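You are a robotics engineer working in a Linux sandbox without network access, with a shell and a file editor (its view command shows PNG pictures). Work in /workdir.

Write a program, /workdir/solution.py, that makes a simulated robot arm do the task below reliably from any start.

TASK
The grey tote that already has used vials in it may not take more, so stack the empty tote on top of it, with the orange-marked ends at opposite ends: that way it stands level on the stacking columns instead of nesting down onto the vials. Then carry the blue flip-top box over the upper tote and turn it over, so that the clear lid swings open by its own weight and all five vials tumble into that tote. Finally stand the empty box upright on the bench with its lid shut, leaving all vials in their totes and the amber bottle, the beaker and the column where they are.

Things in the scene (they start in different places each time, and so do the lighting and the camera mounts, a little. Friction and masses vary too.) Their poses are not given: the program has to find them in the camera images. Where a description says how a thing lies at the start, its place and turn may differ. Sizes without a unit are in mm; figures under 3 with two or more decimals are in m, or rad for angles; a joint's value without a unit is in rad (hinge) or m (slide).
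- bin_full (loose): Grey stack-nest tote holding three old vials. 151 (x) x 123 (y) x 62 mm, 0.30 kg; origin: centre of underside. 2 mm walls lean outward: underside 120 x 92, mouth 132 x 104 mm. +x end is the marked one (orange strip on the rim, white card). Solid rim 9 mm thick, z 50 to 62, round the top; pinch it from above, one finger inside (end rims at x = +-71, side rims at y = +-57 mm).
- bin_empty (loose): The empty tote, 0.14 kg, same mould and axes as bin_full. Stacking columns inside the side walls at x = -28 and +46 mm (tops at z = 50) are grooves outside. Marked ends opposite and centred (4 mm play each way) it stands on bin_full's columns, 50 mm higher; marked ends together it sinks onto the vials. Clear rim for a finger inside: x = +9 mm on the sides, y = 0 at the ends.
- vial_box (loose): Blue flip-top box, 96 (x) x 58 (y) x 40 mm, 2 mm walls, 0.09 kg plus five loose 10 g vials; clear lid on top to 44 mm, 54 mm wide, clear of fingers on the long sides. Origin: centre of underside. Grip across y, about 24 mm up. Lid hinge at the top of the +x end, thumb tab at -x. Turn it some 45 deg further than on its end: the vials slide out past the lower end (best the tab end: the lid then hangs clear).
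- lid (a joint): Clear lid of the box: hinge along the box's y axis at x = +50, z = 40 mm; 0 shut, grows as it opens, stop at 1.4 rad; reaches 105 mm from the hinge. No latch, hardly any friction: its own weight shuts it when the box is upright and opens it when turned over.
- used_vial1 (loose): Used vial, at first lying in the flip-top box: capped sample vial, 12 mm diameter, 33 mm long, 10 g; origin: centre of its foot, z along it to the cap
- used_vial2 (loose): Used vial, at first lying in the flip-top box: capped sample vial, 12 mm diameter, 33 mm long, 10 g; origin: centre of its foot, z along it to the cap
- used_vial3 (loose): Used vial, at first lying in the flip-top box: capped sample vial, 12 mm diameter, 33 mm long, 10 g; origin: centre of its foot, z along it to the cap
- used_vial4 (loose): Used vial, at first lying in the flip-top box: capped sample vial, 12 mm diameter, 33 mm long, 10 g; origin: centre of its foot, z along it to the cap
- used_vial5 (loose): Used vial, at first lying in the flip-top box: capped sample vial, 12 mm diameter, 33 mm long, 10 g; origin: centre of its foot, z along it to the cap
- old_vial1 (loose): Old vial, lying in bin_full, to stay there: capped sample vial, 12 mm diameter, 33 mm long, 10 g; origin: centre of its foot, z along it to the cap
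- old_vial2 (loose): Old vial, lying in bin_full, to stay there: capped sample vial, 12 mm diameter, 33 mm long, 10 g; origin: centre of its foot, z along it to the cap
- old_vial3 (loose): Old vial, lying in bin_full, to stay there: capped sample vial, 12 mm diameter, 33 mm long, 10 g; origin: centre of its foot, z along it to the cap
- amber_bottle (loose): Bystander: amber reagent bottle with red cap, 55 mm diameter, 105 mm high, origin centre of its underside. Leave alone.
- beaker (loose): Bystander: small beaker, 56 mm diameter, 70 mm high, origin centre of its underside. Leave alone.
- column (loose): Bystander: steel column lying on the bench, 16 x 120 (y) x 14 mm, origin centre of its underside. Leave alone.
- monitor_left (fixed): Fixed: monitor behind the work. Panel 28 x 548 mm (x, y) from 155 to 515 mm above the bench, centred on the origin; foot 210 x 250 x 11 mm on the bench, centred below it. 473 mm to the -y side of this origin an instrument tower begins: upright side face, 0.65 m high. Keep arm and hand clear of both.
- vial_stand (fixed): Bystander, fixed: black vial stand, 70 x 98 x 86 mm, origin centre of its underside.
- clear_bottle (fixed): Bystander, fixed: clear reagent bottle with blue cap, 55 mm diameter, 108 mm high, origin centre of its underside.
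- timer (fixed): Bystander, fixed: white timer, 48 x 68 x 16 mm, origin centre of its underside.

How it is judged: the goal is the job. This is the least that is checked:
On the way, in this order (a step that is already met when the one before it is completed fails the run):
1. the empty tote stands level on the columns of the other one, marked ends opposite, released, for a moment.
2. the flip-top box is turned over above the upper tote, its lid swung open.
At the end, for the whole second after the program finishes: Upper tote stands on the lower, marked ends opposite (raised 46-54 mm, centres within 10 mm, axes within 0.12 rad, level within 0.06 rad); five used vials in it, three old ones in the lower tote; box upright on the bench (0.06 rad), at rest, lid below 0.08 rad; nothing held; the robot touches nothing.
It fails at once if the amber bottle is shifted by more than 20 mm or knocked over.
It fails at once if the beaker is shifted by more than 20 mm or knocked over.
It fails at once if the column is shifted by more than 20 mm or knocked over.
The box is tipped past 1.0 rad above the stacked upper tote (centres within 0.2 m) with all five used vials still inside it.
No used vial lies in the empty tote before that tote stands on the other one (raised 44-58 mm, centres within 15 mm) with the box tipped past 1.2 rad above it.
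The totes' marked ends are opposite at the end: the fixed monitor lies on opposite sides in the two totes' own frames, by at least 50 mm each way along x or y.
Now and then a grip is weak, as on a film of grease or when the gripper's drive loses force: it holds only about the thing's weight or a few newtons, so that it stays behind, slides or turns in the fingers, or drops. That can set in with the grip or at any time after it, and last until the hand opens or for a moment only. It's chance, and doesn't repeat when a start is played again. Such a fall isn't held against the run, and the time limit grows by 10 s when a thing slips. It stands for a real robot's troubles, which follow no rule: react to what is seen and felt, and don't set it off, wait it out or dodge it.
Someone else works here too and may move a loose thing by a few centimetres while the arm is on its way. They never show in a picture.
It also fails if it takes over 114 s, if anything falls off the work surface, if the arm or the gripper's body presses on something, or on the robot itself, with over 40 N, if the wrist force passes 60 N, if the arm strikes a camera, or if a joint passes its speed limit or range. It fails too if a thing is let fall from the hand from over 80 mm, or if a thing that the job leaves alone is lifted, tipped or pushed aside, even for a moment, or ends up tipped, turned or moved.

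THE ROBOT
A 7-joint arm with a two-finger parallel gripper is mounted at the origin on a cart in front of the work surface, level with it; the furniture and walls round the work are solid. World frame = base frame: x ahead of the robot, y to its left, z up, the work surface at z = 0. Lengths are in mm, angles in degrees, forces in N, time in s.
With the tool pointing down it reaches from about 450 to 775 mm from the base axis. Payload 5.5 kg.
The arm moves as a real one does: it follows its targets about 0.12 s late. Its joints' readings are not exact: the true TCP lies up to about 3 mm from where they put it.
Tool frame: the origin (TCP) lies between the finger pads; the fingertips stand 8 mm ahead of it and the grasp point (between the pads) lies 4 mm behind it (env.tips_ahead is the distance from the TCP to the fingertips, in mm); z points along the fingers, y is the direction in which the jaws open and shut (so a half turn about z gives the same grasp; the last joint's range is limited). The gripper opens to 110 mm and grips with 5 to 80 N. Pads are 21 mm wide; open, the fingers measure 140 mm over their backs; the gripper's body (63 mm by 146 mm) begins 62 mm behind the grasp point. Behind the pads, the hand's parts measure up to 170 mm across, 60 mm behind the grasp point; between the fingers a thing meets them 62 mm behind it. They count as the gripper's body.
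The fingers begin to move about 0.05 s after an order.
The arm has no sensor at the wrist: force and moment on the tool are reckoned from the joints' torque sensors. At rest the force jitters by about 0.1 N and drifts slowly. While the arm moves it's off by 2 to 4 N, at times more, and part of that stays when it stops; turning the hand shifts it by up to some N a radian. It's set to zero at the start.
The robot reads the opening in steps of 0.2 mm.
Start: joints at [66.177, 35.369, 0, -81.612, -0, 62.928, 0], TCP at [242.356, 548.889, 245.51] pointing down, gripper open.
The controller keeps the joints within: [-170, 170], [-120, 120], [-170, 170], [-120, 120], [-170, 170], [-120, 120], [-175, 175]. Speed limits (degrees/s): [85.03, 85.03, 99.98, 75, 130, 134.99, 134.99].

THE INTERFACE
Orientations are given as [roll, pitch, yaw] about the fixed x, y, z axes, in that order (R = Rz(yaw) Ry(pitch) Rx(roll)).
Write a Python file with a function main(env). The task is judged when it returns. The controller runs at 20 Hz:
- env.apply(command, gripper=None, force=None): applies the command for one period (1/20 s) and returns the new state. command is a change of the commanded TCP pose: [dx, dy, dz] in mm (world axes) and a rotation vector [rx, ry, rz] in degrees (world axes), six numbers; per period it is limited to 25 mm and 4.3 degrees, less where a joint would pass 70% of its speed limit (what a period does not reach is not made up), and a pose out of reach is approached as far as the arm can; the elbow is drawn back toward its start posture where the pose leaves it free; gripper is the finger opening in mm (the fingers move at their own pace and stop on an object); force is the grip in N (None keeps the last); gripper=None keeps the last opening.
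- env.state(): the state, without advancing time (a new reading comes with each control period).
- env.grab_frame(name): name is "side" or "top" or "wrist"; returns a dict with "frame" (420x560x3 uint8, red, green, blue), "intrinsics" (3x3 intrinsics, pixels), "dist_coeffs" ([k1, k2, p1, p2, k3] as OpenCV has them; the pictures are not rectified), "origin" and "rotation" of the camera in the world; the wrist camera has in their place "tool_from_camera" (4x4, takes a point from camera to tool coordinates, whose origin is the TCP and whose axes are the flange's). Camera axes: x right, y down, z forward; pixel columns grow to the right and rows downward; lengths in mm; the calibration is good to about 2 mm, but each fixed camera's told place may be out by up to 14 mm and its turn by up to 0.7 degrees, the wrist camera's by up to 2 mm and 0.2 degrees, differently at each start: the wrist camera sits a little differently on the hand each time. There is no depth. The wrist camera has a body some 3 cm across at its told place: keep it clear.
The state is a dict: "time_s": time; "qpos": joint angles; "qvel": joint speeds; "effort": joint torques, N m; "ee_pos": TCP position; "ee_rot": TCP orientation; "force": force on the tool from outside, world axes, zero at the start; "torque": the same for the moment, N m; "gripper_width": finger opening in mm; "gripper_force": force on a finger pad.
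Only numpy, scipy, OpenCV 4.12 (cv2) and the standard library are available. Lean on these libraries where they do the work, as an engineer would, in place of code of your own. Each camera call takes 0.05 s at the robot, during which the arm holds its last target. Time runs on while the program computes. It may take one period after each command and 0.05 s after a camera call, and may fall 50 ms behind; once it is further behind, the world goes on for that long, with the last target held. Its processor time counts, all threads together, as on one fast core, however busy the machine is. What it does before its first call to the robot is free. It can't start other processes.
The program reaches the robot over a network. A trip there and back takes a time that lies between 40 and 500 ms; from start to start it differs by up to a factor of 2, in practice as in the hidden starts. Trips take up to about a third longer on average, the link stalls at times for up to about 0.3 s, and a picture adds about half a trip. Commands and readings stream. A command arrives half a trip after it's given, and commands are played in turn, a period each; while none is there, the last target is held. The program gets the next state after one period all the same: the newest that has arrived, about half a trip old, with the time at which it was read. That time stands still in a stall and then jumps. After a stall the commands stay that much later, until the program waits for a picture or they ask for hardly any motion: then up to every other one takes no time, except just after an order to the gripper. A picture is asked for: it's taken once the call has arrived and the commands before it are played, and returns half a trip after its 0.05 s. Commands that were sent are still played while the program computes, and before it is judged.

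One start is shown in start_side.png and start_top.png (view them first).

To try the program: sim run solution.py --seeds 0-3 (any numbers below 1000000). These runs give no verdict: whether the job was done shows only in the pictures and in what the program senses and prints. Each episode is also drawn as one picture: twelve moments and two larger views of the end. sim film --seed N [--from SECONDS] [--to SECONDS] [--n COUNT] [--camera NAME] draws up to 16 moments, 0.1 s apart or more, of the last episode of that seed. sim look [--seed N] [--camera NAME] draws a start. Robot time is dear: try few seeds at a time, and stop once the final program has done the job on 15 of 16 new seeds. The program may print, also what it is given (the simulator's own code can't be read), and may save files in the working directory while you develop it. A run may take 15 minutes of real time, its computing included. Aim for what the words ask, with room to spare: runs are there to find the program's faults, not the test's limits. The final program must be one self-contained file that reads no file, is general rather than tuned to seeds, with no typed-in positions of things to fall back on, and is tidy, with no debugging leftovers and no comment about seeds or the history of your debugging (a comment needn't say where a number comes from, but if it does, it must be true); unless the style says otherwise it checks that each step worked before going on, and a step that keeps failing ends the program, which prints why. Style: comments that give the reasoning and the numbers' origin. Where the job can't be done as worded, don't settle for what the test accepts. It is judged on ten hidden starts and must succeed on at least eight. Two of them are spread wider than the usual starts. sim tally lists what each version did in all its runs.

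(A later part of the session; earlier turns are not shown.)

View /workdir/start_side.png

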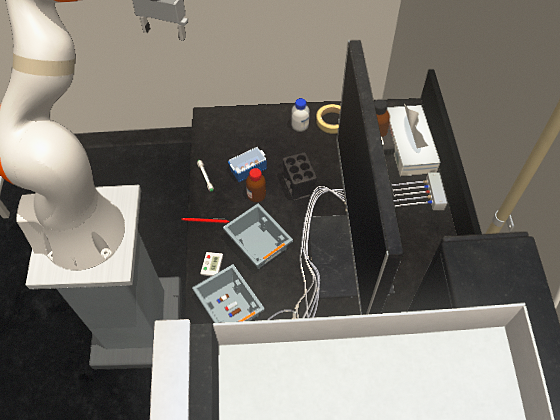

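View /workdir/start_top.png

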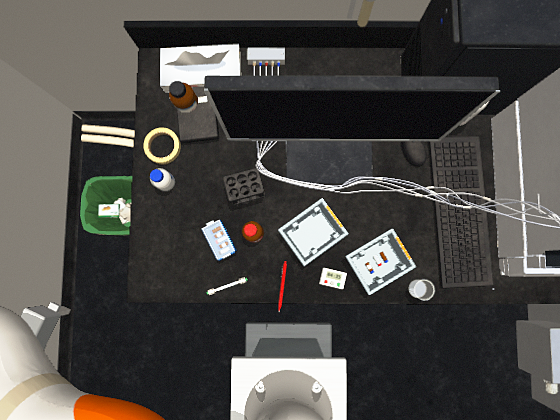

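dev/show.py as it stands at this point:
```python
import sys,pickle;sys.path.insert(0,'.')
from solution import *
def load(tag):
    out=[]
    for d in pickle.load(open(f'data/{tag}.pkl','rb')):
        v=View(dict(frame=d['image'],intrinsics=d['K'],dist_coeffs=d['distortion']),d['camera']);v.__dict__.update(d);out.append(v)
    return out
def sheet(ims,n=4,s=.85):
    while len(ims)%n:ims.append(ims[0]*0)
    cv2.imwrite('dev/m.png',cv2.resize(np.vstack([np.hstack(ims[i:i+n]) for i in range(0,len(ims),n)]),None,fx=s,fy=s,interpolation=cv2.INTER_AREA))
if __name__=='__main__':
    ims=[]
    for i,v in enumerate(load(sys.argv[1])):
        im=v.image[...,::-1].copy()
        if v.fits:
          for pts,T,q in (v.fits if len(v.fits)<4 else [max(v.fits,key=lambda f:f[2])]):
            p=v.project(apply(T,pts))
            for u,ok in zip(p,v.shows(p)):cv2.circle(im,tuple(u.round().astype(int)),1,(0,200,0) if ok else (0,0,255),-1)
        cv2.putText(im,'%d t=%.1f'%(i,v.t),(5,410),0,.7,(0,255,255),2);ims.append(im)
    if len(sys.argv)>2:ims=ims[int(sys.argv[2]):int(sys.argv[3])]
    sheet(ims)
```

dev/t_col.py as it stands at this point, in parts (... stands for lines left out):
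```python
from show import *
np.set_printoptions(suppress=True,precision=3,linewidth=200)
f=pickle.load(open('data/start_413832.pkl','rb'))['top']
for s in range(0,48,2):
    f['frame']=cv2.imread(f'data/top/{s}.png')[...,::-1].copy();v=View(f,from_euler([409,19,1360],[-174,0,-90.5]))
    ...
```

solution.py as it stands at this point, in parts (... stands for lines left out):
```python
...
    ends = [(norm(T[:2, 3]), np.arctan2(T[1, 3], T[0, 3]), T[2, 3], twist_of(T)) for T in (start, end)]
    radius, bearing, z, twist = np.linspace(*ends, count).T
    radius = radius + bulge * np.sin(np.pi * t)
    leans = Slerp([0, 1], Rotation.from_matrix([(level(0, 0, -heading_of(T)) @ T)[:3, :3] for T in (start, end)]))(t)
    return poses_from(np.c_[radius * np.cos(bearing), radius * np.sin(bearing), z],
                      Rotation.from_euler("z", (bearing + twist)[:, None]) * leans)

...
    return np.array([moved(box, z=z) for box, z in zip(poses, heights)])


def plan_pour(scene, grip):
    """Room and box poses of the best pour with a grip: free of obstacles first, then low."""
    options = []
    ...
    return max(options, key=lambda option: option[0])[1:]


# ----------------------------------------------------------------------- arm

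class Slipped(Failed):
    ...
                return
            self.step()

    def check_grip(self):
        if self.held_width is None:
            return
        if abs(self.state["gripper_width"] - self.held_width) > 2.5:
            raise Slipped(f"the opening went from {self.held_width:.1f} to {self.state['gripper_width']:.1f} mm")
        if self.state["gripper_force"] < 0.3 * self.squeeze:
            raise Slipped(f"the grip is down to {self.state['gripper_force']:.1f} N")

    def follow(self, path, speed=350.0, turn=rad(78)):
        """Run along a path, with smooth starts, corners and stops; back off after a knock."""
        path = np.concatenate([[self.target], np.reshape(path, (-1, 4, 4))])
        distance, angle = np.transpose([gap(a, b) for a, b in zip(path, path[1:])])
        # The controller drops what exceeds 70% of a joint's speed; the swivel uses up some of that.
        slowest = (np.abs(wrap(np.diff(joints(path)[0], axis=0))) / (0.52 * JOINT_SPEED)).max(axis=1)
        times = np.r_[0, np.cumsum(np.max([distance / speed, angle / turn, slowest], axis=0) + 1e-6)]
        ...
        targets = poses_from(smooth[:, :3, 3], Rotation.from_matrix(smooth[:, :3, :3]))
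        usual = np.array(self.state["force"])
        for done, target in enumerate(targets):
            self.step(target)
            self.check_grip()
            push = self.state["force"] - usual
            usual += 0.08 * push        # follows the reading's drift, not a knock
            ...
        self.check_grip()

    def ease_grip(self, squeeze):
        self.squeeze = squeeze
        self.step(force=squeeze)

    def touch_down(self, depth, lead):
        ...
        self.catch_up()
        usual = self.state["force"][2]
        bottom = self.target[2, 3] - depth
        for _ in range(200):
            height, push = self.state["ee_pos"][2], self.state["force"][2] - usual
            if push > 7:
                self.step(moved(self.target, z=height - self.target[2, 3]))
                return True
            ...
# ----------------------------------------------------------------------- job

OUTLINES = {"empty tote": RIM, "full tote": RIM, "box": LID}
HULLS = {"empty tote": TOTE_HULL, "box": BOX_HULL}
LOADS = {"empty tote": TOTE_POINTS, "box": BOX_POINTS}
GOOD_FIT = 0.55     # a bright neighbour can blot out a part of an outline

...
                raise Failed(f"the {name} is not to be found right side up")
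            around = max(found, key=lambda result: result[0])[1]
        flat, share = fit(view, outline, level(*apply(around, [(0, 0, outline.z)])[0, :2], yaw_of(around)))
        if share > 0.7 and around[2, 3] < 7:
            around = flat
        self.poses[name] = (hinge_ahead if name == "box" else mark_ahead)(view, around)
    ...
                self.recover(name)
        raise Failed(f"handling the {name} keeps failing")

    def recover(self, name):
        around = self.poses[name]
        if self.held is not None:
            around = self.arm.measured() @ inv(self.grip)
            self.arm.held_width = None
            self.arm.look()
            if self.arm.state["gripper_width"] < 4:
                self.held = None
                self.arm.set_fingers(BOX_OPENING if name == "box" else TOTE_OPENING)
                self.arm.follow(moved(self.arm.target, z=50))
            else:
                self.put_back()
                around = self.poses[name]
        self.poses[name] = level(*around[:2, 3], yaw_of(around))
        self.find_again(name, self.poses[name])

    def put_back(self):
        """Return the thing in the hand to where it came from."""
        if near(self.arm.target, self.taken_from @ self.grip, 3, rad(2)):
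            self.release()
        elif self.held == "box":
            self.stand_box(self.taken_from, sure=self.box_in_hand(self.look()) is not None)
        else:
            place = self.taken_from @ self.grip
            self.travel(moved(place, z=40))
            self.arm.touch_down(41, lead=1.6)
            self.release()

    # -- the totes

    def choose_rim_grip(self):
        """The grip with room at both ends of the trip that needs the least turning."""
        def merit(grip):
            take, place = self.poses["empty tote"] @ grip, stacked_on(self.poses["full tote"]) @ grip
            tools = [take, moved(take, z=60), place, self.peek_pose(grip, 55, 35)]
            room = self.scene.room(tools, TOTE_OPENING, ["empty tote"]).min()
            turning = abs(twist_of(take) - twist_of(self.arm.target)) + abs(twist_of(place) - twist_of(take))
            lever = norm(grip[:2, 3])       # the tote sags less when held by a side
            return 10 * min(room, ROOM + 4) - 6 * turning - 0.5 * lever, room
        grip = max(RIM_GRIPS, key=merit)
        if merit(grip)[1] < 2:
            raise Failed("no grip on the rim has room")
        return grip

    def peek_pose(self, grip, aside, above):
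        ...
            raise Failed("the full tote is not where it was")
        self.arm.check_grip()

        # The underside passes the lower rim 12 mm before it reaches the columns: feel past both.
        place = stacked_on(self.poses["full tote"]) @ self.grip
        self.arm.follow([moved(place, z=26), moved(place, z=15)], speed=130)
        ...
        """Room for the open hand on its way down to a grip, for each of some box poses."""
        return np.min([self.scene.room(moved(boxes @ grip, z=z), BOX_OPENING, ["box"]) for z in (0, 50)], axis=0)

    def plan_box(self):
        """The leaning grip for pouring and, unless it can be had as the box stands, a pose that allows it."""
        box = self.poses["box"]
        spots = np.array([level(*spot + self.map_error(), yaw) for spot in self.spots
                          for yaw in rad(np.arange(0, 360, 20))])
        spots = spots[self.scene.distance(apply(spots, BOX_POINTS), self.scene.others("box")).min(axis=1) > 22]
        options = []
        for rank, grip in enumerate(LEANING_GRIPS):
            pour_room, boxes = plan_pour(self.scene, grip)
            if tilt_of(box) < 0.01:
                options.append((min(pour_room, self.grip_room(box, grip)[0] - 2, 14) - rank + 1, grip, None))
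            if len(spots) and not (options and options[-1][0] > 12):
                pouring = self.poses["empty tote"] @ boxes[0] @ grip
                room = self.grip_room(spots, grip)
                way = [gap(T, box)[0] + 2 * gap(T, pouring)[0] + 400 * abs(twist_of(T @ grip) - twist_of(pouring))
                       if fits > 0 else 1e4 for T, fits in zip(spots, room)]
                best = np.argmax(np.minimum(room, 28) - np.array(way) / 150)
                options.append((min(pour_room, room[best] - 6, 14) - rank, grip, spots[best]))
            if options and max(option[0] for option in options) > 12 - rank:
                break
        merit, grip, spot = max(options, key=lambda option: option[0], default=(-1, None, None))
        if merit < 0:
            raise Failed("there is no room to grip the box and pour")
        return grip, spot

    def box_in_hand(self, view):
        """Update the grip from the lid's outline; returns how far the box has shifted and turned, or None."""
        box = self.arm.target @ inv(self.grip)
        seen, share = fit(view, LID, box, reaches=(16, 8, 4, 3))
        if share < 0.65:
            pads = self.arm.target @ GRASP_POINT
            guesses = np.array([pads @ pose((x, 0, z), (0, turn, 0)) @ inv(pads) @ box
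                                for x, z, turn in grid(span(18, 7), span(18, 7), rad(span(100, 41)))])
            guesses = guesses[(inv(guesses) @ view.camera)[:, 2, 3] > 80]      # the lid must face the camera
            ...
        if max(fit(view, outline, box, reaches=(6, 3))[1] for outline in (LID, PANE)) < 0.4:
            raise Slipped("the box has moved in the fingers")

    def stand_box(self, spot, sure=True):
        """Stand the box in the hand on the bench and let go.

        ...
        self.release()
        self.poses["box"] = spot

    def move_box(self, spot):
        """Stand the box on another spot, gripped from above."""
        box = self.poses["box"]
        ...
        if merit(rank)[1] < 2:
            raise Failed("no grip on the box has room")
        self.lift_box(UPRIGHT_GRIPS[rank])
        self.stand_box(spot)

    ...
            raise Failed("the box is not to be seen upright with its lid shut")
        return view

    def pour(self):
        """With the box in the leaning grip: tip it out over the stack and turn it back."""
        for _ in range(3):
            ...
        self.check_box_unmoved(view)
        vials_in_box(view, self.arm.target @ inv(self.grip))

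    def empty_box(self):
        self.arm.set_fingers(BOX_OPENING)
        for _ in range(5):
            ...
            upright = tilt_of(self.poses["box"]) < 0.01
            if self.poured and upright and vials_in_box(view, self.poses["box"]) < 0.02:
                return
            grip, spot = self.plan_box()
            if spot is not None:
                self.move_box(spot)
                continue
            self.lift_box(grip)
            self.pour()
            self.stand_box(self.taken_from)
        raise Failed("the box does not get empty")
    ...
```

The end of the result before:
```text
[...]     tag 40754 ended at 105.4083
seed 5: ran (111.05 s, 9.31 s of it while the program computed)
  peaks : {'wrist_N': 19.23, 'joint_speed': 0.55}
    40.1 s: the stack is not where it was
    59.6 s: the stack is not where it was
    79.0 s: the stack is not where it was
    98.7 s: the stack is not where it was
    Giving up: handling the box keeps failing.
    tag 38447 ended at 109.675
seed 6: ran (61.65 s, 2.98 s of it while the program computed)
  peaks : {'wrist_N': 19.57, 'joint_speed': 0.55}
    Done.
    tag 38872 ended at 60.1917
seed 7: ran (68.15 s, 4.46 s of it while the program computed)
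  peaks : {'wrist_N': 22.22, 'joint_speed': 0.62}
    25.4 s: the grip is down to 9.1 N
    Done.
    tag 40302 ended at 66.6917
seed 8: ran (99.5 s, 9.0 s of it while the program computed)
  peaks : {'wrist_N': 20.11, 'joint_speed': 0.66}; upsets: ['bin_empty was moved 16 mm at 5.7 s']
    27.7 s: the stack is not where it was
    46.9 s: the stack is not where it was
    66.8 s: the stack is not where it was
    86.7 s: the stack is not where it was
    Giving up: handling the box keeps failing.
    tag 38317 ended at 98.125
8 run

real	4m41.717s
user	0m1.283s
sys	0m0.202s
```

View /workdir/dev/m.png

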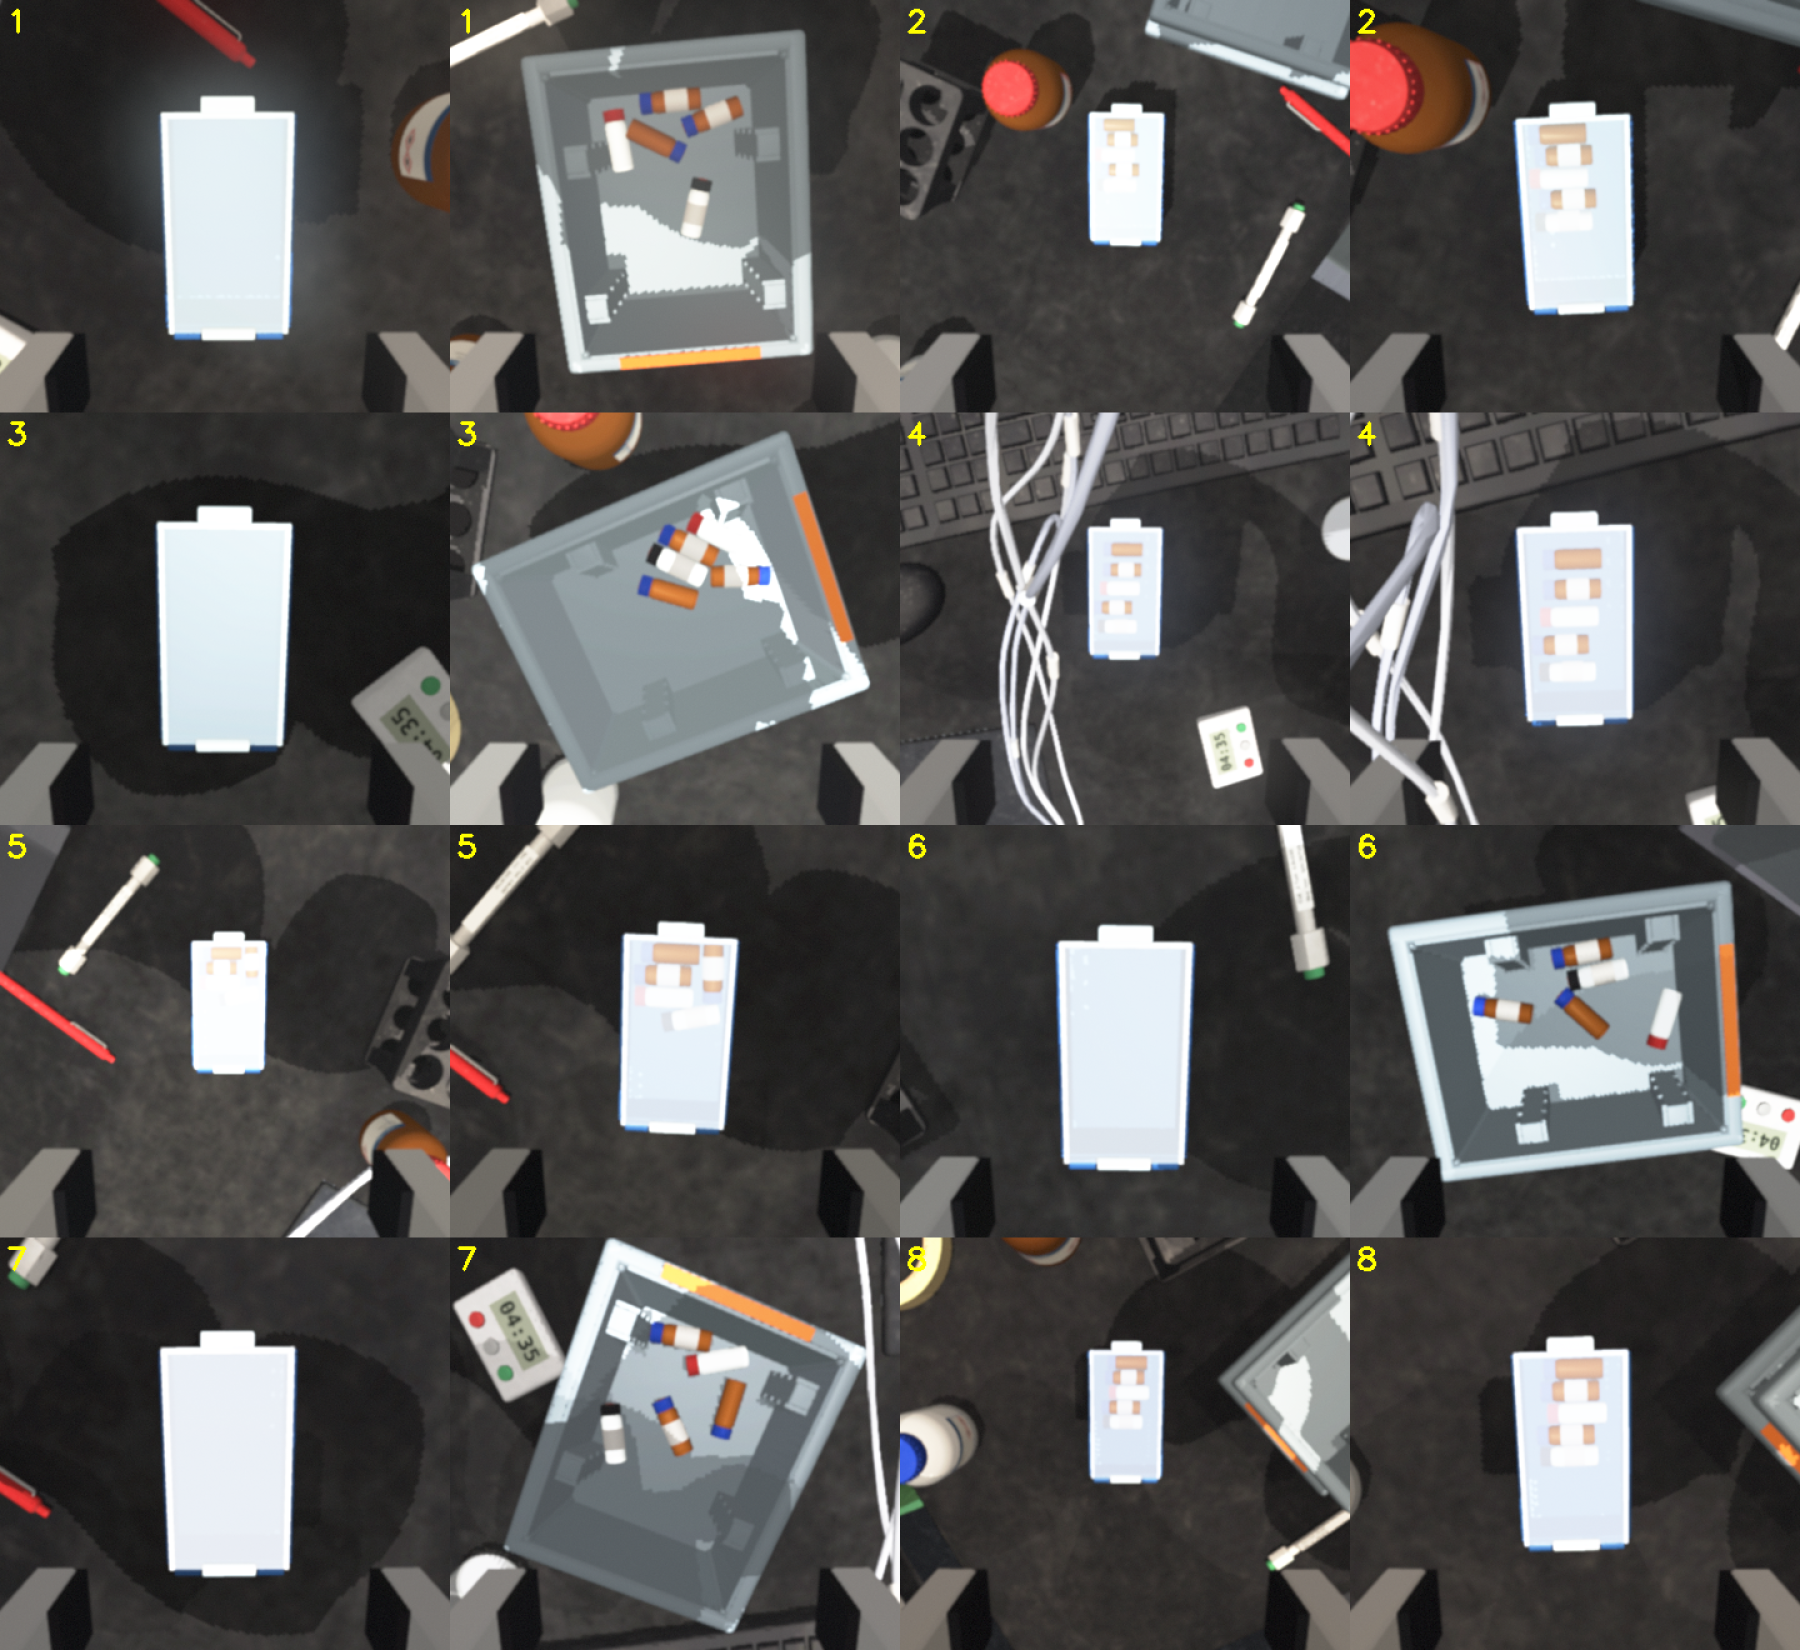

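```bash
cd /workdir; grep -v '  fit' data/39699.log | sed -n '2p;10,30p' | cut -c1-600; grep -e plan_ -e survey data/40754.log | head -6;  echo; grep -B9 -A6 '###' data/41131.log | cut -c1-150 | head -40; grep -B6 -A4 '###' data/40302.log | head -12; grep -B8 -m1 '###' data/38447.log data/38317.log
cd dev; cat > t.py <<'E'
from show import *
ims=[]
for tag,t in((38447,40),(38317,27.6),(41131,10.8),(41131,9.2),(41131,47.6),(40302,26)):
    v=min(load(tag),key=lambda v:abs(v.t-t));im=v.image[...,::-1].copy();ims.append(im.copy());im[v.solid==0]//=4;im[v.hidden>0,2]=200;ims.append(im)
sheet(ims)
E
cd ..; python3 dev/t.py
```

View /workdir/dev/m.png

```text
   2.6 survey -> None ({'empty tote': '(461.1 151.8 0.0 y-175.1 t0.0)', 'full tote': '(486.2 -35.4 0.0 y-166.9 t0.0)', 'box': '(553.8 -278.3 0.0 y132.7 t0.0)', 'monitor': '(757.5 -112.5 0.0 y0.0 t0.0)', 'amber bottle': '(601.0 120.0 0.0 y0.0 t0.0)', 'clear bottle': '(570.7 405.8 0.0 y0.0 t0.0)', 'stand': '(662.5 190.0 0.0 y5.0 t0.0)', 'beaker': '(392.5 -375.0 0.0 y0.0 t0.0)'}, 11)
  18.3 release -> None 
  19.4 look 5 [  -4.   21.   -2. -109.    1.   50.  -26.] [ 0.4 -1.9 -0.8] 36.058 0.0
  21.1 look 6 [-18.  45. -13. -85.  12.  51.  13.] [-2.8  0.9 -0.4] 82.038 0.0
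  21.4 plan_pour -> 37.917 . 
  21.4 plan_box -> (-3.3 0.0 21.7 y-0.0 t125.0) (491.2 136.0 0.0 y120.0 t0.0) 
  22.4 look 7 [-21.  50.  -9. -87.  10.  44.  14.] [-2.7 -1.   0.7] 82.038 0.0
  23.9 pick box -> None 
  25.0 look 8 [-24.  52.  -4. -86.   5.  42.  17.] [-3.1 -2.1 -1.4] 57.838 39.9
  25.0 box_in_hand -> 1.811 0.008 
  28.9 touch_down -> True (array([485.5, 149.9,  24. ]), array([-6.2, -2. , 21.7]))
  30.3 release -> None 
  31.4 look 9 [  19.   34.   -1. -104.    1.   42.   80.] [-2.7 -0.4 -1.6] 82.038 0.0
  31.6 plan_pour -> 37.917 . 
  31.6 plan_box -> (-3.3 0.0 21.7 y-0.0 t125.0) None 
  33.5 look 10 [  67.   63.  -35. -101.  -32.   43.  133.] [-4.3 -0.7 -0.4] 82.038 0.0
  35.0 pick box -> None 
  36.1 look 11 [  65.   65.  -32. -100.  -35.   43.  137.] [-2.5  0.3 -2.6] 57.838 39.9
  36.1 box_in_hand -> 1.390 0.003 
  36.3 plan_pour -> 37.394 . 
  36.3 ### 36.1 s: there is no free path
  36.8 look 12 [  65.   65.  -32. -100.  -35.   43.  137.] [-2.5  0.2 -2.7] 57.838 39.9
   2.7 survey -> None ({'empty tote': '(581.0 276.3 0.0 y-126.9 t0.0)', 'full tote': '(542.5 53.6 0.0 y-160.5 t0.0)', 'box': '(527.2 -342.6 0.0 y175.1 t0.0)', 'monitor': '(730.0 -115.0 0.0 y-0.5 t0.0)', 'clear bottle': '(623.4 410.1 0.0 y0.0 t0.0)', 'stand': '(725.0 220.0 0.0 y175.0 t0.0)', 'beaker': '(337.5 -337.5 0.0 y0.0 t0.0)'}, 20)
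  23.1 plan_pour -> 37.917 . 
  23.1 plan_box -> (-3.3 0.0 21.7 y-0.0 t125.0) (539.5 -347.9 0.0 y80.0 t0.0) 
  33.2 plan_pour -> 37.917 . 
  33.2 plan_box -> (-3.3 0.0 21.7 y-0.0 t125.0) None 
  38.3 plan_pour -> 37.779 . 

   6.2    fit (526.6 -205.2 0.0 y-125.4 t0.0) 0.000
   6.2    fit (513.9 -172.8 0.0 y-125.9 t0.0) 0.918
   6.2    fit (545.5 -195.8 0.0 y-126.0 t0.0) 0.094
   6.2    fit (495.7 -198.0 0.0 y-126.0 t0.0) 0.152
   7.6 look 2 [ -4.  45. -11. -92.  11.  43.  16.] [-1.4 -3.5 -1.6] 36.058 0.0
   7.6    fit (513.1 -172.4 0.0 y-126.0 t0.0) 1.000
   8.9 pick empty tote -> None 
  10.0 look 3 [ -8.  45.  -5. -93.   5.  43.  20.] [-0.3 -2.7 -3.3] 9.922 58.8
  10.0    fit (512.4 -173.3 30.0 y-125.9 t0.0) 1.000
  10.2 ### 10.2 s: the opening went from 9.9 to 5.1 mm
  10.8 look 4 [ -8.  44.  -5. -93.   5.  44.  21.] [-0.2 -2.6 -2.5] 0.484 0.0
  12.8 look 5 [-13.  20.  -6. -91.   2.  68.  24.] [-0.4 -2.1 -2.8] 36.058 0.0
  13.1    fit (502.5 -184.5 0.7 y57.5 t0.8) 1.000
  13.1    fit (481.3 -196.6 -0.1 y57.4 t11.7) 0.000
  13.2    fit (519.3 -144.8 -2.3 y57.6 t6.7) 0.062
  13.4    fit (502.5 -184.5 0.7 y57.5 t0.9) 1.000
--
  40.9 touch_down -> True (array([ 481.9, -196.8,   20.8]), array([-7.6, -1.7, 19.7]))
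  42.3 release -> None 
  43.5 look 15 [ -15.   36.   -6. -100.    5.   44.   97.] [-2.8 -2.8 -0.2] 82.038 0.0
  43.5    fit (480.5 -196.3 0.0 y59.9 t0.0) 1.000
  43.6 plan_pour -> 24.017 . 
  43.6 plan_box -> (-3.3 0.0 21.7 y-0.0 t125.0) None 
  45.4 look 16 [ 17.  65. -27. -85. -24.  65. 135.] [-1.7 -1.9 -0.9] 82.038 0.0
  45.4    fit (480.1 -195.9 0.0 y60.2 t0.0) 1.000
  46.9 pick box -> None 
  47.0 ### 47.0 s: the grip is down to 11.8 N
  47.6 look 17 [ 15.  70. -24. -82. -26.  64. 139.] [-1.9 -2.9 -1. ] 57.838 11.7
  48.9 release -> None 
  50.8 look 18 [-14.  22.  -7. -92.   3.  66.  98.] [-1.7 -2.7 -1.9] 82.038 0.0
  50.9    fit (478.2 -198.5 9.7 y60.0 t4.1) 1.000
  50.9    fit (478.3 -198.5 9.8 y60.0 t3.9) 1.000
  51.0    fit (478.4 -198.5 9.7 y60.0 t3.9) 1.000
--
  71.7 vials_in_box -> 0.000 
  71.7 pour -> None 
  76.1 touch_down -> True (array([ 478.9, -198.6,   21.5]), array([-2.8,  1. , 16.2]))
  77.4 release -> None 
  79.2 look 25 [ -21.   36.    2. -101.   -2.   43.  101.] [-3.3 -2.8 -1.1] 82.038 0.0
  79.2    fit (480.2 -195.5 0.0 y60.1 t0.0) 1.000
  22.3    fit (550.6 -56.6 0.0 y140.5 t0.0) 1.000
  22.4 plan_pour -> 24.691 . 
  22.4 plan_box -> (-3.3 0.0 21.7 y-0.0 t125.0) (487.6 87.1 0.0 y-60.0 t0.0) 
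  23.7 look 7 [  1.  46. -10. -95.  11.  40.  25.] [-3.6 -3.1 -0.8] 82.038 0.0
  23.7    fit (550.3 -56.2 0.0 y140.5 t0.0) 1.000
  25.3 pick box -> None 
  25.4 ### 25.4 s: the grip is down to 9.1 N
  26.0 look 8 [ -2.  51.  -5. -95.   6.  35.  29.] [-0.8 -4.4  1.6] 58.08 8.3
  27.3 release -> None 
  28.9 look 9 [ -2.  23.  -3. -90.   1.  67.  34.] [-1.8 -2.5 -1.2] 82.038 0.0
  29.1    fit (552.4 -58.8 6.0 y140.7 t3.2) 1.000
--
data/38447.log-  37.1 plan_pour -> 26.185 . 
data/38447.log-  40.1 look 12 [ -37.   56.    4.  -59.    8.   76. -137.] [-0.4 -2.6  0.1] 57.838 40.0
data/38447.log-  40.1    fit (574.4 -353.8 144.2 y-80.5 t40.0) 0.950
data/38447.log-  40.1    fit (574.1 -356.4 146.3 y-80.8 t40.0) 0.515
data/38447.log-  40.1    fit (563.3 -264.2 50.0 y99.7 t0.0) 0.000
data/38447.log-  40.1    fit (571.7 -313.9 50.0 y99.5 t0.0) 0.517
data/38447.log-  40.1    fit (561.8 -255.5 50.0 y99.7 t0.0) 0.000
data/38447.log-  40.1    fit (559.7 -244.0 50.0 y99.9 t0.0) 0.071
data/38447.log:  40.1 ### 40.1 s: the stack is not where it was
--
data/38317.log-  25.3 plan_pour -> 25.846 . 
data/38317.log-  27.7 look 9 [  43.   36.  -25. -101.   -1.   47.   95.] [ 3.4 11.2 -2.3] 57.838 39.9
data/38317.log-  27.7    fit (486.6 166.5 144.2 y107.9 t40.0) 1.000
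data/38317.log-  27.7    fit (485.5 168.9 146.4 y107.9 t40.0) 0.833
data/38317.log-  27.7    fit (520.9 61.3 50.0 y-72.1 t0.0) 0.000
data/38317.log-  27.8    fit (521.2 60.5 50.0 y-72.1 t0.0) 0.000
data/38317.log-  27.8    fit (522.4 56.7 50.0 y-72.1 t0.0) 0.333
data/38317.log-  27.8    fit (498.7 130.1 50.0 y-72.0 t0.0) 0.517
data/38317.log:  27.8 ### 27.7 s: the stack is not where it was
```

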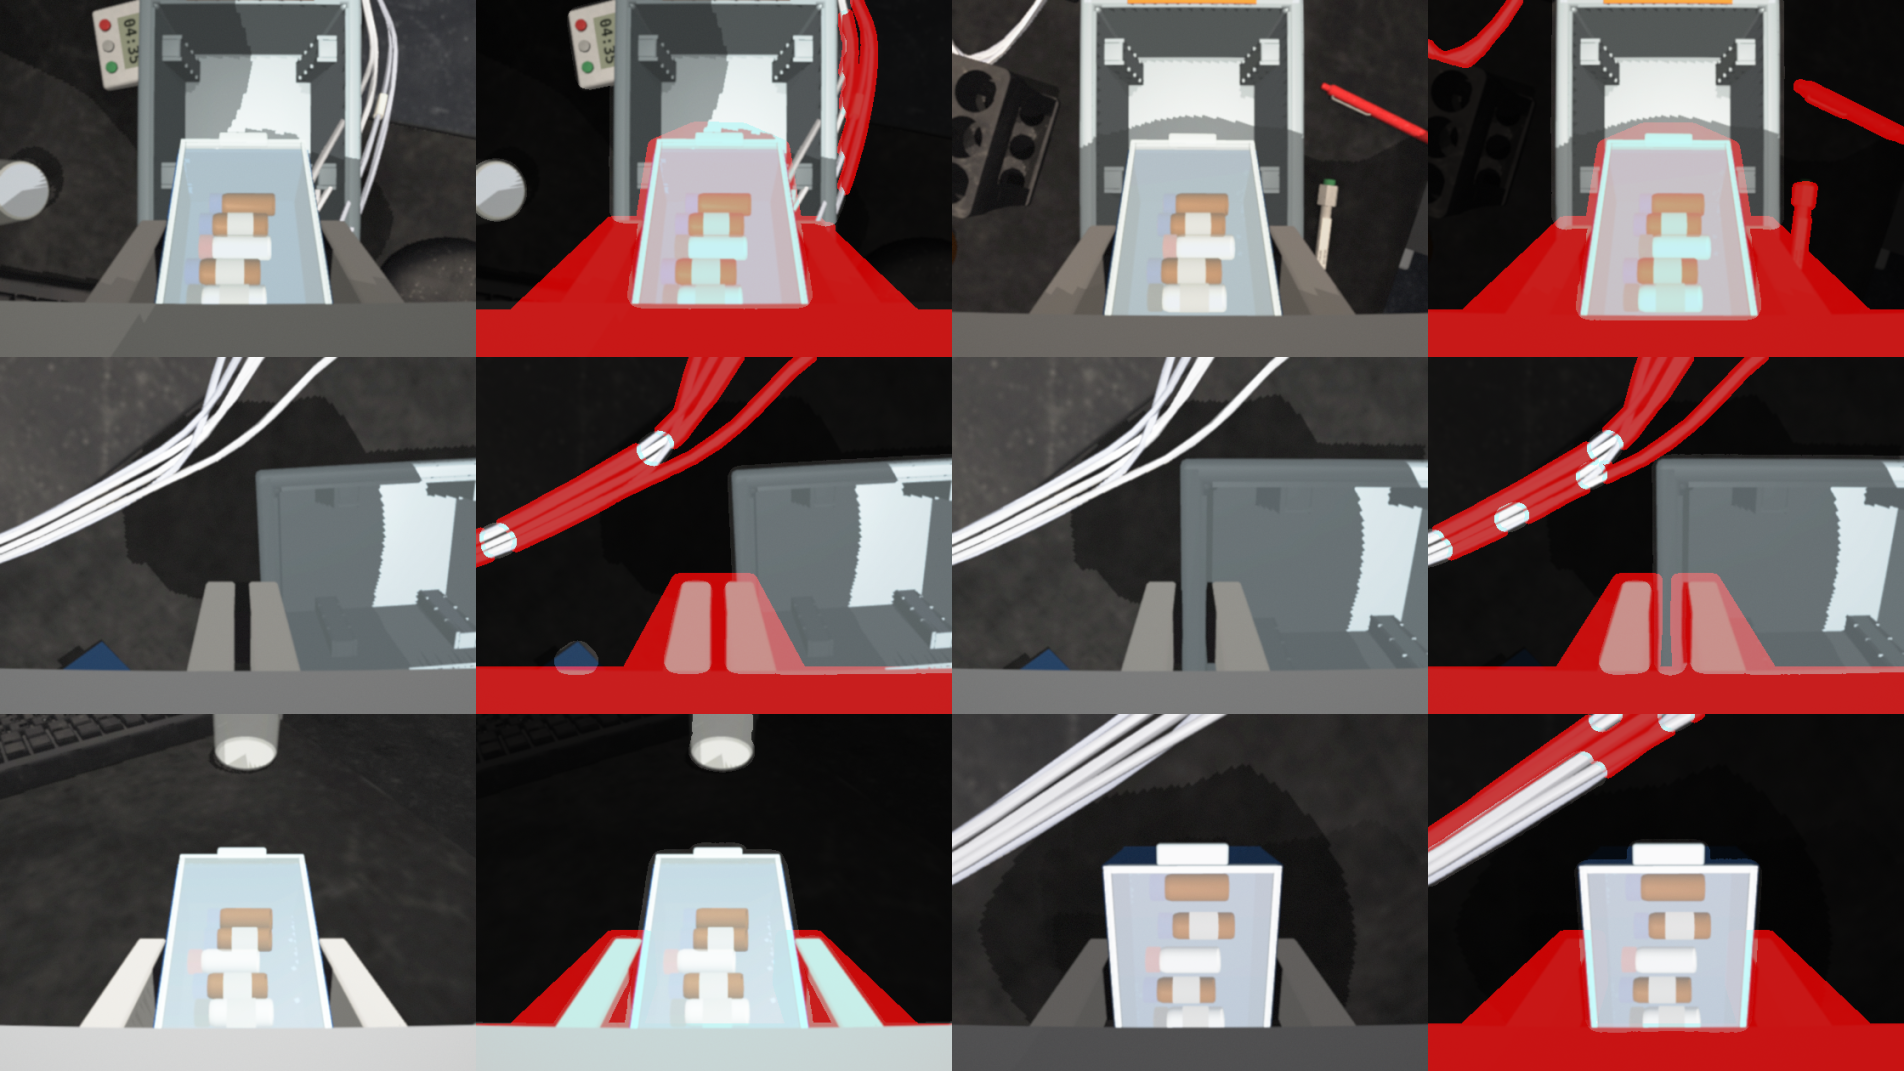

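```bash
cd /workdir; for t in 39699 38317; do sed -n 6,16p data/$t.log | cut -c1-100; done
python3 - <<'E'
exec(open('dev/ed.py').read())
R('''    leans = Slerp([0, 1], Rotation.from_matrix([(level(0, 0, -heading_of(T)) @ T)[:3, :3] for T in (start, end)]))(t)
''','''    if twist[0] * twist[-1] < 0:
        # Half way the hand faces away from the base, where the elbow cannot fold enough for much lean.
        t = np.clip(4 * t if start[2, 2] > end[2, 2] else 4 * t - 3, 0, 1)
    leans = Slerp([0, 1], Rotation.from_matrix([(level(0, 0, -heading_of(T)) @ T)[:3, :3] for T in (start, end)]))(t)
''')
B("def plan_pour(","# ----------------------------------------------------------------------- arm",'''POURS = [pour_poses(heading) for heading in rad(np.arange(0, 360, 10))]


def lookout(tool):
    """From the start of a pour, up and ahead to where the camera sees the tote's far rim past the box."""
    return moved(tool @ pose((-15, 0, 0)), z=25)


def plan_pour(scene, grip, side):
    """Room and box poses of the best pour to one side (+1 left, -1 right): free of obstacles first, then low."""
    options = []
    for boxes in POURS:
        tools = scene.poses["empty tote"] @ boxes @ grip
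        if side * twist_of(tools[0]) > 0:
            room = scene.room([lookout(tools[0]), *tools], 58, ["box"]).min()
            fall = (boxes @ LIP)[TIPS > rad(95), 2, 3].mean()
            lengthwise = abs(boxes[0][1, 1])
            options.append((min(room, 16) + 0.1 * min(room, 30) - 0.3 * fall + lengthwise, room, boxes))
    return max(options, key=lambda option: option[0])[1:]


''')
B("    def plan_box(","    def box_in_hand",'''    def plan_box(self):
        """A leaning grip, a pour and, unless that grip can be had as the box stands, a pose that allows it."""
        box, stack = self.poses["box"], self.poses["empty tote"]
        spots = np.array([level(*spot + self.map_error(), yaw) for spot in self.spots
                          for yaw in rad(np.arange(0, 360, 15))]).reshape(-1, 4, 4)
        spots = spots[self.scene.distance(apply(spots, BOX_POINTS), self.scene.others("box")).min(axis=1) > 22]
        # Short trips are best, and those that need not climb over the stack.
        crossing = self.scene.distance(np.linspace(box[:3, 3], spots[:, :3, 3], 15), ["full tote"]).min(axis=0) < 40
        way = norm((spots - box)[:, :2, 3], axis=1) + 2 * norm((spots - stack)[:, :2, 3], axis=1) + 400 * crossing
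        options = []
        for rank, grip in enumerate(LEANING_GRIPS):
            twists = np.array([twist_of(T) for T in spots @ grip])
            rooms = self.grip_room(spots, grip) if len(spots) else twists
            for side in (1, -1):
                pour_room, pour = plan_pour(self.scene, grip, side)
                turning = np.abs(twists - twist_of(stack @ pour[0] @ grip))
                # Room counts fully up to 14 mm; beyond that it is weighed against the length of the trip.
                for i in np.flatnonzero((side * twists > 0) & (rooms > 8)):
                    room = min(pour_room, rooms[i] - 6)
                    options.append((min(room, 14) + 0.3 * min(room, 24) - rank - way[i] / 500 - turning[i],
                                    room, grip, pour, spots[i]))
                if tilt_of(box) < 0.01 and side * twist_of(box @ grip) > 0:
                    room = min(pour_room, self.grip_room(box, grip)[0])
                    options.append((min(room, 14) + 0.3 * min(room, 24) - rank + 3, room, grip, pour, None))
            options = [option for option in options if option[1] > 2]
            if any(option[0] > 17 for option in options):
                break
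        if not options:
            raise Failed("there is no room to grip the box and pour")
        return max(options, key=lambda option: option[0])[2:]

''')
B("    def pour(self)","    def empty_box",'''    def pour(self, boxes):
        """With the box in the leaning grip: tip it out over the stack and turn it back."""
        for rise in (0, 70):
            self.travel(moved(lookout(self.poses["empty tote"] @ boxes[0] @ self.grip), z=rise))
            view = self.look()
            self.check_box_unmoved(view)
            view.hide(apply(self.arm.target, self.load()))
            if self.measure(view, "empty tote", distance=45, turn=20):
                break
        else:
            raise Failed("the stack is not where it was")
        self.poses["full tote"] = self.poses["empty tote"] @ inv(stacked_on(pose()))
        tools = self.poses["empty tote"] @ boxes @ self.grip
        if self.scene.room(tools, self.arm.opening, ["box"]).min() < 0:
            raise Failed("there is no longer room for this pour")
        for _ in range(2):
            # Stopping half way would not help a weak grip, and the lid must leave the tote the way it came.
            self.arm.follow(tools, turn=rad(45), press_on=True)
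            self.arm.wait(0.7)
            self.poured = True
            self.arm.follow(tools[::-1], turn=rad(60), press_on=True)
            view = self.look()
            self.check_box_unmoved(view)
            if vials_in_box(view, self.arm.target @ inv(self.grip)) < 0.02:
                break

''')
R("grip, spot = self.plan_box()","grip, pour, spot = self.plan_box()");R("self.pour()","self.pour(pour)")
R("def check_grip(self):","def check_grip(self, may_be_weak=False):")
R('''< 0.3 * self.squeeze:''','''< 0.5 * self.squeeze and not may_be_weak:''')
R("turn=rad(78)):","turn=rad(78), press_on=False):")
R('''            self.step(target)
            self.check_grip()''','''            self.step(target)
            self.check_grip(may_be_weak=press_on)''')
R('''back off after a knock."""''','''back off after a knock.

        A lost load ends the move, and so does a weak grip unless press_on is set.
        """''')
B("        # The underside passes","        self.release()\n        self.check_stack()",'''        # The underside passes the lower rim 12 mm before it reaches the columns: feel for both.
        place = stacked_on(self.poses["full tote"]) @ self.grip
        self.arm.follow([moved(place, z=28), moved(place, z=17)], speed=130)
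        self.arm.touch_down(19, lead=1.5)
        self.arm.check_grip(may_be_weak=True)
        if self.arm.target[2, 3] > place[2, 3] + 8:
            raise Failed("the tote has come down on the lower rim")
''')
R("range(200)","range(300)");R("if push > 7:","if push > 8:")
B("    def recover(","    # -- the totes",'''    def recover(self, name):
        around = self.poses[name]
        if self.held is not None:
            around = self.arm.measured() @ inv(self.grip)
            self.arm.held_width = None
            view = self.arm.look()
            if self.arm.state["gripper_width"] > 4:
                return self.put_back(view)
            self.held = None
            self.arm.follow(moved(self.arm.target, z=60))
            self.arm.set_fingers(BOX_OPENING)
        self.poses[name] = level(*around[:2, 3], yaw_of(around))
        self.find_again(name, self.poses[name])

    def put_back(self, view):
        """Return the thing in the hand to where it came from, for a fresh grip."""
        if near(self.arm.target, self.taken_from @ self.grip, 4, rad(2)):
            self.release()
        else:
            self.stand(self.taken_from, sure=self.held == "box" and self.box_in_hand(view) is not None)

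    def stand(self, spot, sure=True):
        """Stand the thing in the hand on the bench and let go; sure says that its pose in the hand is known.

        The grip is eased for the last stretch: the thing then slides or turns in the fingers
        at some 20 N, so it can neither be pressed hard nor stay up on an edge.
        """
        name, spot = self.held, level(*spot[:2, 3], yaw_of(spot))
        # The hand may be unable to level a box that has turned in the fingers; it then drops level when let go.
        for lean in sorted(rad(np.arange(-50, 51, 10)), key=abs):
            thing = spot @ pose(rotvec=(0, lean, 0))
            place = moved(thing, z=-apply(thing, LOADS[name])[:, 2].min()) @ self.grip
            if name != "box" or self.scene.room([place, moved(place, z=55)], BOX_OPENING, [name]).min() > -2:
                break
        self.travel(moved(place, z=25 if sure else 40))
        self.arm.ease_grip(10)
        if sure:
            self.arm.follow(moved(place, z=4), speed=70)
        self.arm.touch_down(self.arm.target[2, 3] - place[2, 3] + 4, lead=3 if sure else 7)
        self.release()
        self.poses[name] = spot

''')
B("    def stand_box(","    def move_box","")
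s=s.replace("self.stand_box(","self.stand(")
R('''        self.squeeze = squeeze
        self.step(force''','''        self.squeeze, self.held_width = squeeze, None
        self.step(force''')
R("if share > 0.7 and around[2, 3] < 7:","if share > 0.75 and around[2, 3] < 12 and tilt_of(around) < rad(8):")
R('''HULLS = {"empty tote": TOTE_HULL, "box": BOX_HULL}
''','')
W()
E
for s in $(seq 48 139); do p=$(sim look --seed $s --camera top | sed 's/picture: //'); mv $p data/top/$s.png; done
cat > dev/mock.py <<'E'
# kinematic dry run: real top pictures, ideal wrist vision, fitted controller model
import os;os.environ['OMP_NUM_THREADS']=os.environ['OPENBLAS_NUM_THREADS']='1'
import sys,pickle,time;sys.path.insert(0,'.')
import solution as S
from solution import *
np.set_printoptions(suppress=True,precision=2,linewidth=200)
AX=np.array([[0,0,1],[0,1,0],[0,0,1],[0,-1,0],[0,0,1],[0,1,0],[0,0,1.]]);L=[360,0,420,0,400,0,275.5]
q0=rad([66.177,35.369,0,-81.612,0,62.928,0]);K=np.array([0,.005,.027,0,.028,.015,0])
def fk(q):
    R=np.eye(3);p=np.zeros(3);A=[];O=[]
    for a,l,t in zip(AX,L,q):
        A.append(R@a);O.append(p);R=R@cv2.Rodrigues(a*t)[0];p=p+R[:,2]*l
    A=np.array(A);return p,R,np.vstack([np.cross(A,p-np.array(O)).T/1000,A.T])
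class Env:
    def __init__(s):s.q=q0.copy();s.p,s.R,_=fk(q0);s.t=0;s.w=110;s.Q=[q0];s.rooms=[]
    def state(s):return dict(time_s=s.t,ee_pos=s.p.copy(),ee_rot=Rotation.from_matrix(s.R).as_euler('xyz',degrees=True),force=np.zeros(3),gripper_width=s.w,gripper_force=99)
    def apply(s,c,gripper=None,force=None):
        s.t+=.05;s.p=s.p+c[:3];s.R=cv2.Rodrigues(rad(c[3:]))[0]@s.R;j=s.job
        assert norm(c[:3])<25 and norm(c[3:])<4.3,c
        if gripper is not None:s.w=gripper or (58 if j.held=='box' else 10)
        p,R,J=fk(s.q);Ji=np.linalg.pinv(J)
        s.q=s.q+Ji@np.r_[(s.p-p)/1000,cv2.Rodrigues(s.R@R.T)[0].ravel()]+(np.eye(7)-Ji@J)@((q0-s.q)*K);s.Q.append(s.q)
        if len(s.Q)%3==0 and j.poses:
            T=np.eye(4);T[:3,:3]=s.R;T[:3,3]=s.p
            s.rooms.append((round(j.scene.room(T,s.w,['empty tote','full tote','box'],j.load()).min()),round(s.t,1)))
        return s.state()
f=pickle.load(open('data/start_413832.pkl','rb'))['top']
class NV:
    def hide(s,*a):pass
_fit=S.fit
def one(seed):
    S.fit=_fit;f['frame']=cv2.imread(f'data/top/{seed%1000}.png')[...,::-1].copy();e=Env();j=e.job=Job(e)
    C=from_euler([409,19,1360],[-174,0,-90.5]);m=find_monitor(View(f,C));C=level(746,-117)@inv(m)@C
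    def look(c='wrist'):e.t+=.45;j.arm.wait(.2);return View(f,C) if c=='top' else NV()
    j.arm.look=j.look=look;msg=[]
    try:
        j.survey();S.fit=lambda v,o,T,*a,**k:(T,1.);S.vials_in_box=lambda *a:0;S.vials_in_tote=lambda *a:5
        if seed>=1000:
            r=np.random.default_rng(seed)
            for n in('empty tote','full tote','box'):
                for _ in range(30):
                    T=j.poses[n]@level(*r.uniform(-35,35,2),r.uniform(-.6,.6))
                    if j.scene.distance(apply(T,BOX_POINTS if n=='box' else TOTE_POINTS),j.scene.others(n)).min()>20 and norm(T[:2,3])>450:j.poses[n]=j.mapped[n]=T;break
        j.measure=lambda v,n,**k:(j.note(n,j.poses[n]),True)[1];j.box_in_hand=lambda v:(0,0)
        if j.poses['box'][0,0]>0:j.poses['box']=j.mapped['box']=j.poses['box']@HALF_TURN
        mb=j.move_box;j.move_box=lambda *a:(msg.append('mv'),mb(*a))
        j.stack_totes();j.empty_box();j.check_stack()
    except Failed as x:msg.append('FAIL '+str(x))
    Q=np.array(e.Q+[e.q]);sp=(abs(np.diff(Q,axis=0))/.05/JOINT_SPEED).max(0);mg=(rad([170,120,170,120,170,120,175])-abs(Q)).min(0)
    return seed,round(e.t),msg,min(e.rooms,default=(99,0)),'speed',sp.argmax()+1,sp.max().round(2),'margin',mg.argmin()+1,np.degrees(mg.min()).round(1),len(j.spots) if j.spots is not None else 0
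if __name__=='__main__':
    from multiprocessing import Pool
    R=Pool(4).map(one,range(int(sys.argv[1]),int(sys.argv[2])),1)
    for r in R:
        if r[2] not in([],['mv']) or r[3][0]<10 or r[6]>.68 or r[9]<1:print(*r)
    print('time',np.percentile([r[1] for r in R],[0,50,100]),'direct',sum(r[2]==[] for r in R))
E
time python3 dev/mock.py 0 140
```

```text
   5.6 look 1 [   9.   30.   10. -103.   -6.   48. -133.] [-1.9  2.8  0.9] 36.058 0.0
   5.6    fit (470.2 154.1 0.0 y-175.4 t0.0) 0.090
   5.7    fit (471.4 139.6 0.0 y-175.4 t0.0) 0.957
   5.7    fit (434.8 136.6 0.0 y-175.4 t0.0) 0.479
   5.7    fit (490.5 141.1 0.0 y-175.4 t0.0) 0.407
   7.0 look 2 [  14.   39.   11. -105.  -12.   37. -152.] [-0.3  1.8  0.4] 36.058 0.0
   7.0    fit (469.8 140.0 0.0 y-175.3 t0.0) 1.000
   8.2 pick empty tote -> None 
   9.4 look 3 [  18.   39.    6. -106.   -7.   36. -156.] [-1.5  1.6 -2.2] 9.922 58.8
   9.4    fit (469.5 141.8 30.0 y-175.5 t0.0) 1.000
  12.6 look 4 [  14.   36.  -25. -103.   20.   46.  -35.] [-0.3 -1.7 -1.4] 9.922 58.8
   6.2 look 1 [-11.  36. -19. -94.  14.  53.  13.] [ 1.1  9.1 -0.3] 36.058 0.0
   6.2    fit (508.0 -244.8 0.0 y-47.8 t0.0) 0.236
   6.3    fit (529.7 -225.5 0.0 y-48.3 t0.0) 0.988
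   6.3    fit (555.1 -253.9 0.0 y-48.3 t0.0) 0.569
   6.3    fit (508.0 -244.8 0.0 y-47.8 t0.0) 0.236
   7.5 look 2 [-11.  50. -12. -84.  12.  48.  21.] [0.5 9.  0.3] 36.058 0.0
   7.5    fit (529.2 -224.7 0.0 y-48.2 t0.0) 0.974
   8.8 pick empty tote -> None 
   9.9 look 3 [-15.  49.  -5. -84.   6.  47.  26.] [ 0.9 10.2 -1.6] 9.922 58.9
   9.9    fit (528.9 -224.9 30.0 y-48.4 t0.0) 0.913
  11.9 look 4 [ 16.  36.  -7. -98.   6.  46.  78.] [ 2.7 10.  -0.9] 9.922 58.9
1 48 ['mv'] (18, 25.3) speed 2 0.76 margin 4 3.7 20
3 46 ['mv'] (-2, 9.6) speed 1 0.78 margin 4 12.6 27
5 49 ['mv'] (22, 8.2) speed 2 0.76 margin 4 10.0 52
15 46 ['mv'] (25, 6.5) speed 1 0.69 margin 4 17.8 39
22 42 [] (22, 29.2) speed 2 0.69 margin 4 16.3 51
25 17 ['mv', 'FAIL no grip on the box has room'] (19, 7.3) speed 4 0.49 margin 4 5.4 44
28 48 ['mv'] (2, 6.5) speed 2 0.63 margin 4 6.7 19
29 48 ['mv'] (27, 43.4) speed 1 0.7 margin 4 16.5 26
30 48 ['mv'] (27, 43.6) speed 2 0.84 margin 4 3.5 40
31 39 [] (27, 33.9) speed 2 0.75 margin 4 10.4 28
37 45 ['mv'] (0, 8.9) speed 1 0.67 margin 4 13.4 29
39 48 ['mv'] (27, 44.0) speed 1 0.7 margin 4 11.3 40
46 45 ['mv'] (24, 10.3) speed 1 0.73 margin 4 16.3 28
51 46 ['mv'] (5, 20.1) speed 1 0.61 margin 4 10.0 9
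53 44 ['mv'] (27, 40.1) speed 1 0.72 margin 4 10.9 20
54 18 ['mv', 'FAIL no grip on the box has room'] (41, 12.6) speed 1 0.49 margin 4 6.8 16
56 45 ['mv'] (23, 5.2) speed 1 0.8 margin 4 14.6 20
70 20 ['mv', 'FAIL no grip on the box has room'] (30, 10.8) speed 7 0.43 margin 4 10.0 42
74 49 ['mv'] (18, 20.4) speed 2 0.78 margin 4 6.7 22
76 48 ['mv'] (8, 5.6) speed 1 0.61 margin 4 14.2 30
79 47 ['mv'] (27, 42.5) speed 1 0.72 margin 4 8.0 51
82 46 ['mv'] (12, 19.8) speed 1 0.7 margin 4 10.8 25
83 47 ['mv'] (9, 6.5) speed 1 0.68 margin 4 8.2 20
84 50 ['mv'] (27, 45.7) speed 2 0.95 margin 4 5.6 53
85 40 [] (27, 35.5) speed 2 0.74 margin 4 11.7 36
88 50 ['mv'] (21, 43.1) speed 2 0.85 margin 4 4.4 61
89 45 ['mv'] (22, 7.1) speed 1 0.71 margin 4 12.1 20
90 48 ['mv'] (27, 19.5) speed 2 0.93 margin 4 3.6 50
91 49 ['mv'] (27, 44.0) speed 2 1.02 margin 4 8.5 50
94 20 ['mv', 'FAIL no grip on the box has room'] (40, 14.7) speed 7 0.48 margin 4 10.5 14
95 17 ['mv', 'FAIL no grip on the box has room'] (26, 16.8) speed 4 0.49 margin 4 19.9 23
96 46 ['mv'] (-3, 8.8) speed 1 0.57 margin 4 7.5 42
99 48 ['mv'] (7, 10.8) speed 1 0.66 margin 4 6.7 41
100 50 ['mv'] (27, 45.4) speed 2 0.81 margin 4 6.5 50
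105 43 [] (19, 37.6) speed 2 0.83 margin 4 3.3 37
107 46 ['mv'] (27, 41.6) speed 1 0.78 margin 4 13.7 34
108 44 ['mv'] (19, 37.6) speed 1 0.7 margin 4 11.9 47
109 49 ['mv'] (12, 10.2) speed 2 0.85 margin 4 3.8 38
110 51 ['mv'] (13, 10.8) speed 2 0.87 margin 4 4.9 32
115 48 ['mv'] (7, 20.4) speed 1 0.63 margin 4 11.1 41
116 49 ['mv'] (27, 44.5) speed 2 0.93 margin 4 2.9 35
117 48 ['mv'] (-26, 5.8) speed 2 0.82 margin 4 6.1 17
120 46 ['mv'] (-34, 12.6) speed 1 0.61 margin 4 14.9 15
124 46 ['mv'] (27, 42.2) speed 1 0.75 margin 4 18.2 24
126 52 ['mv'] (-3, 9.1) speed 2 0.84 margin 4 7.9 41
130 50 ['mv'] (20, 22.0) speed 2 0.75 margin 4 3.1 13
133 44 ['mv'] (21, 7.3) speed 1 0.72 margin 4 12.6 33
134 18 ['mv', 'FAIL no grip on the box has room'] (24, 7.1) speed 2 0.5 margin 4 14.7 40
136 48 ['mv'] (27, 44.0) speed 2 0.71 margin 4 12.0 42
time [17. 47. 52.] direct 15

real	2m2.611s
user	7m55.273s
sys	0m8.041s
```

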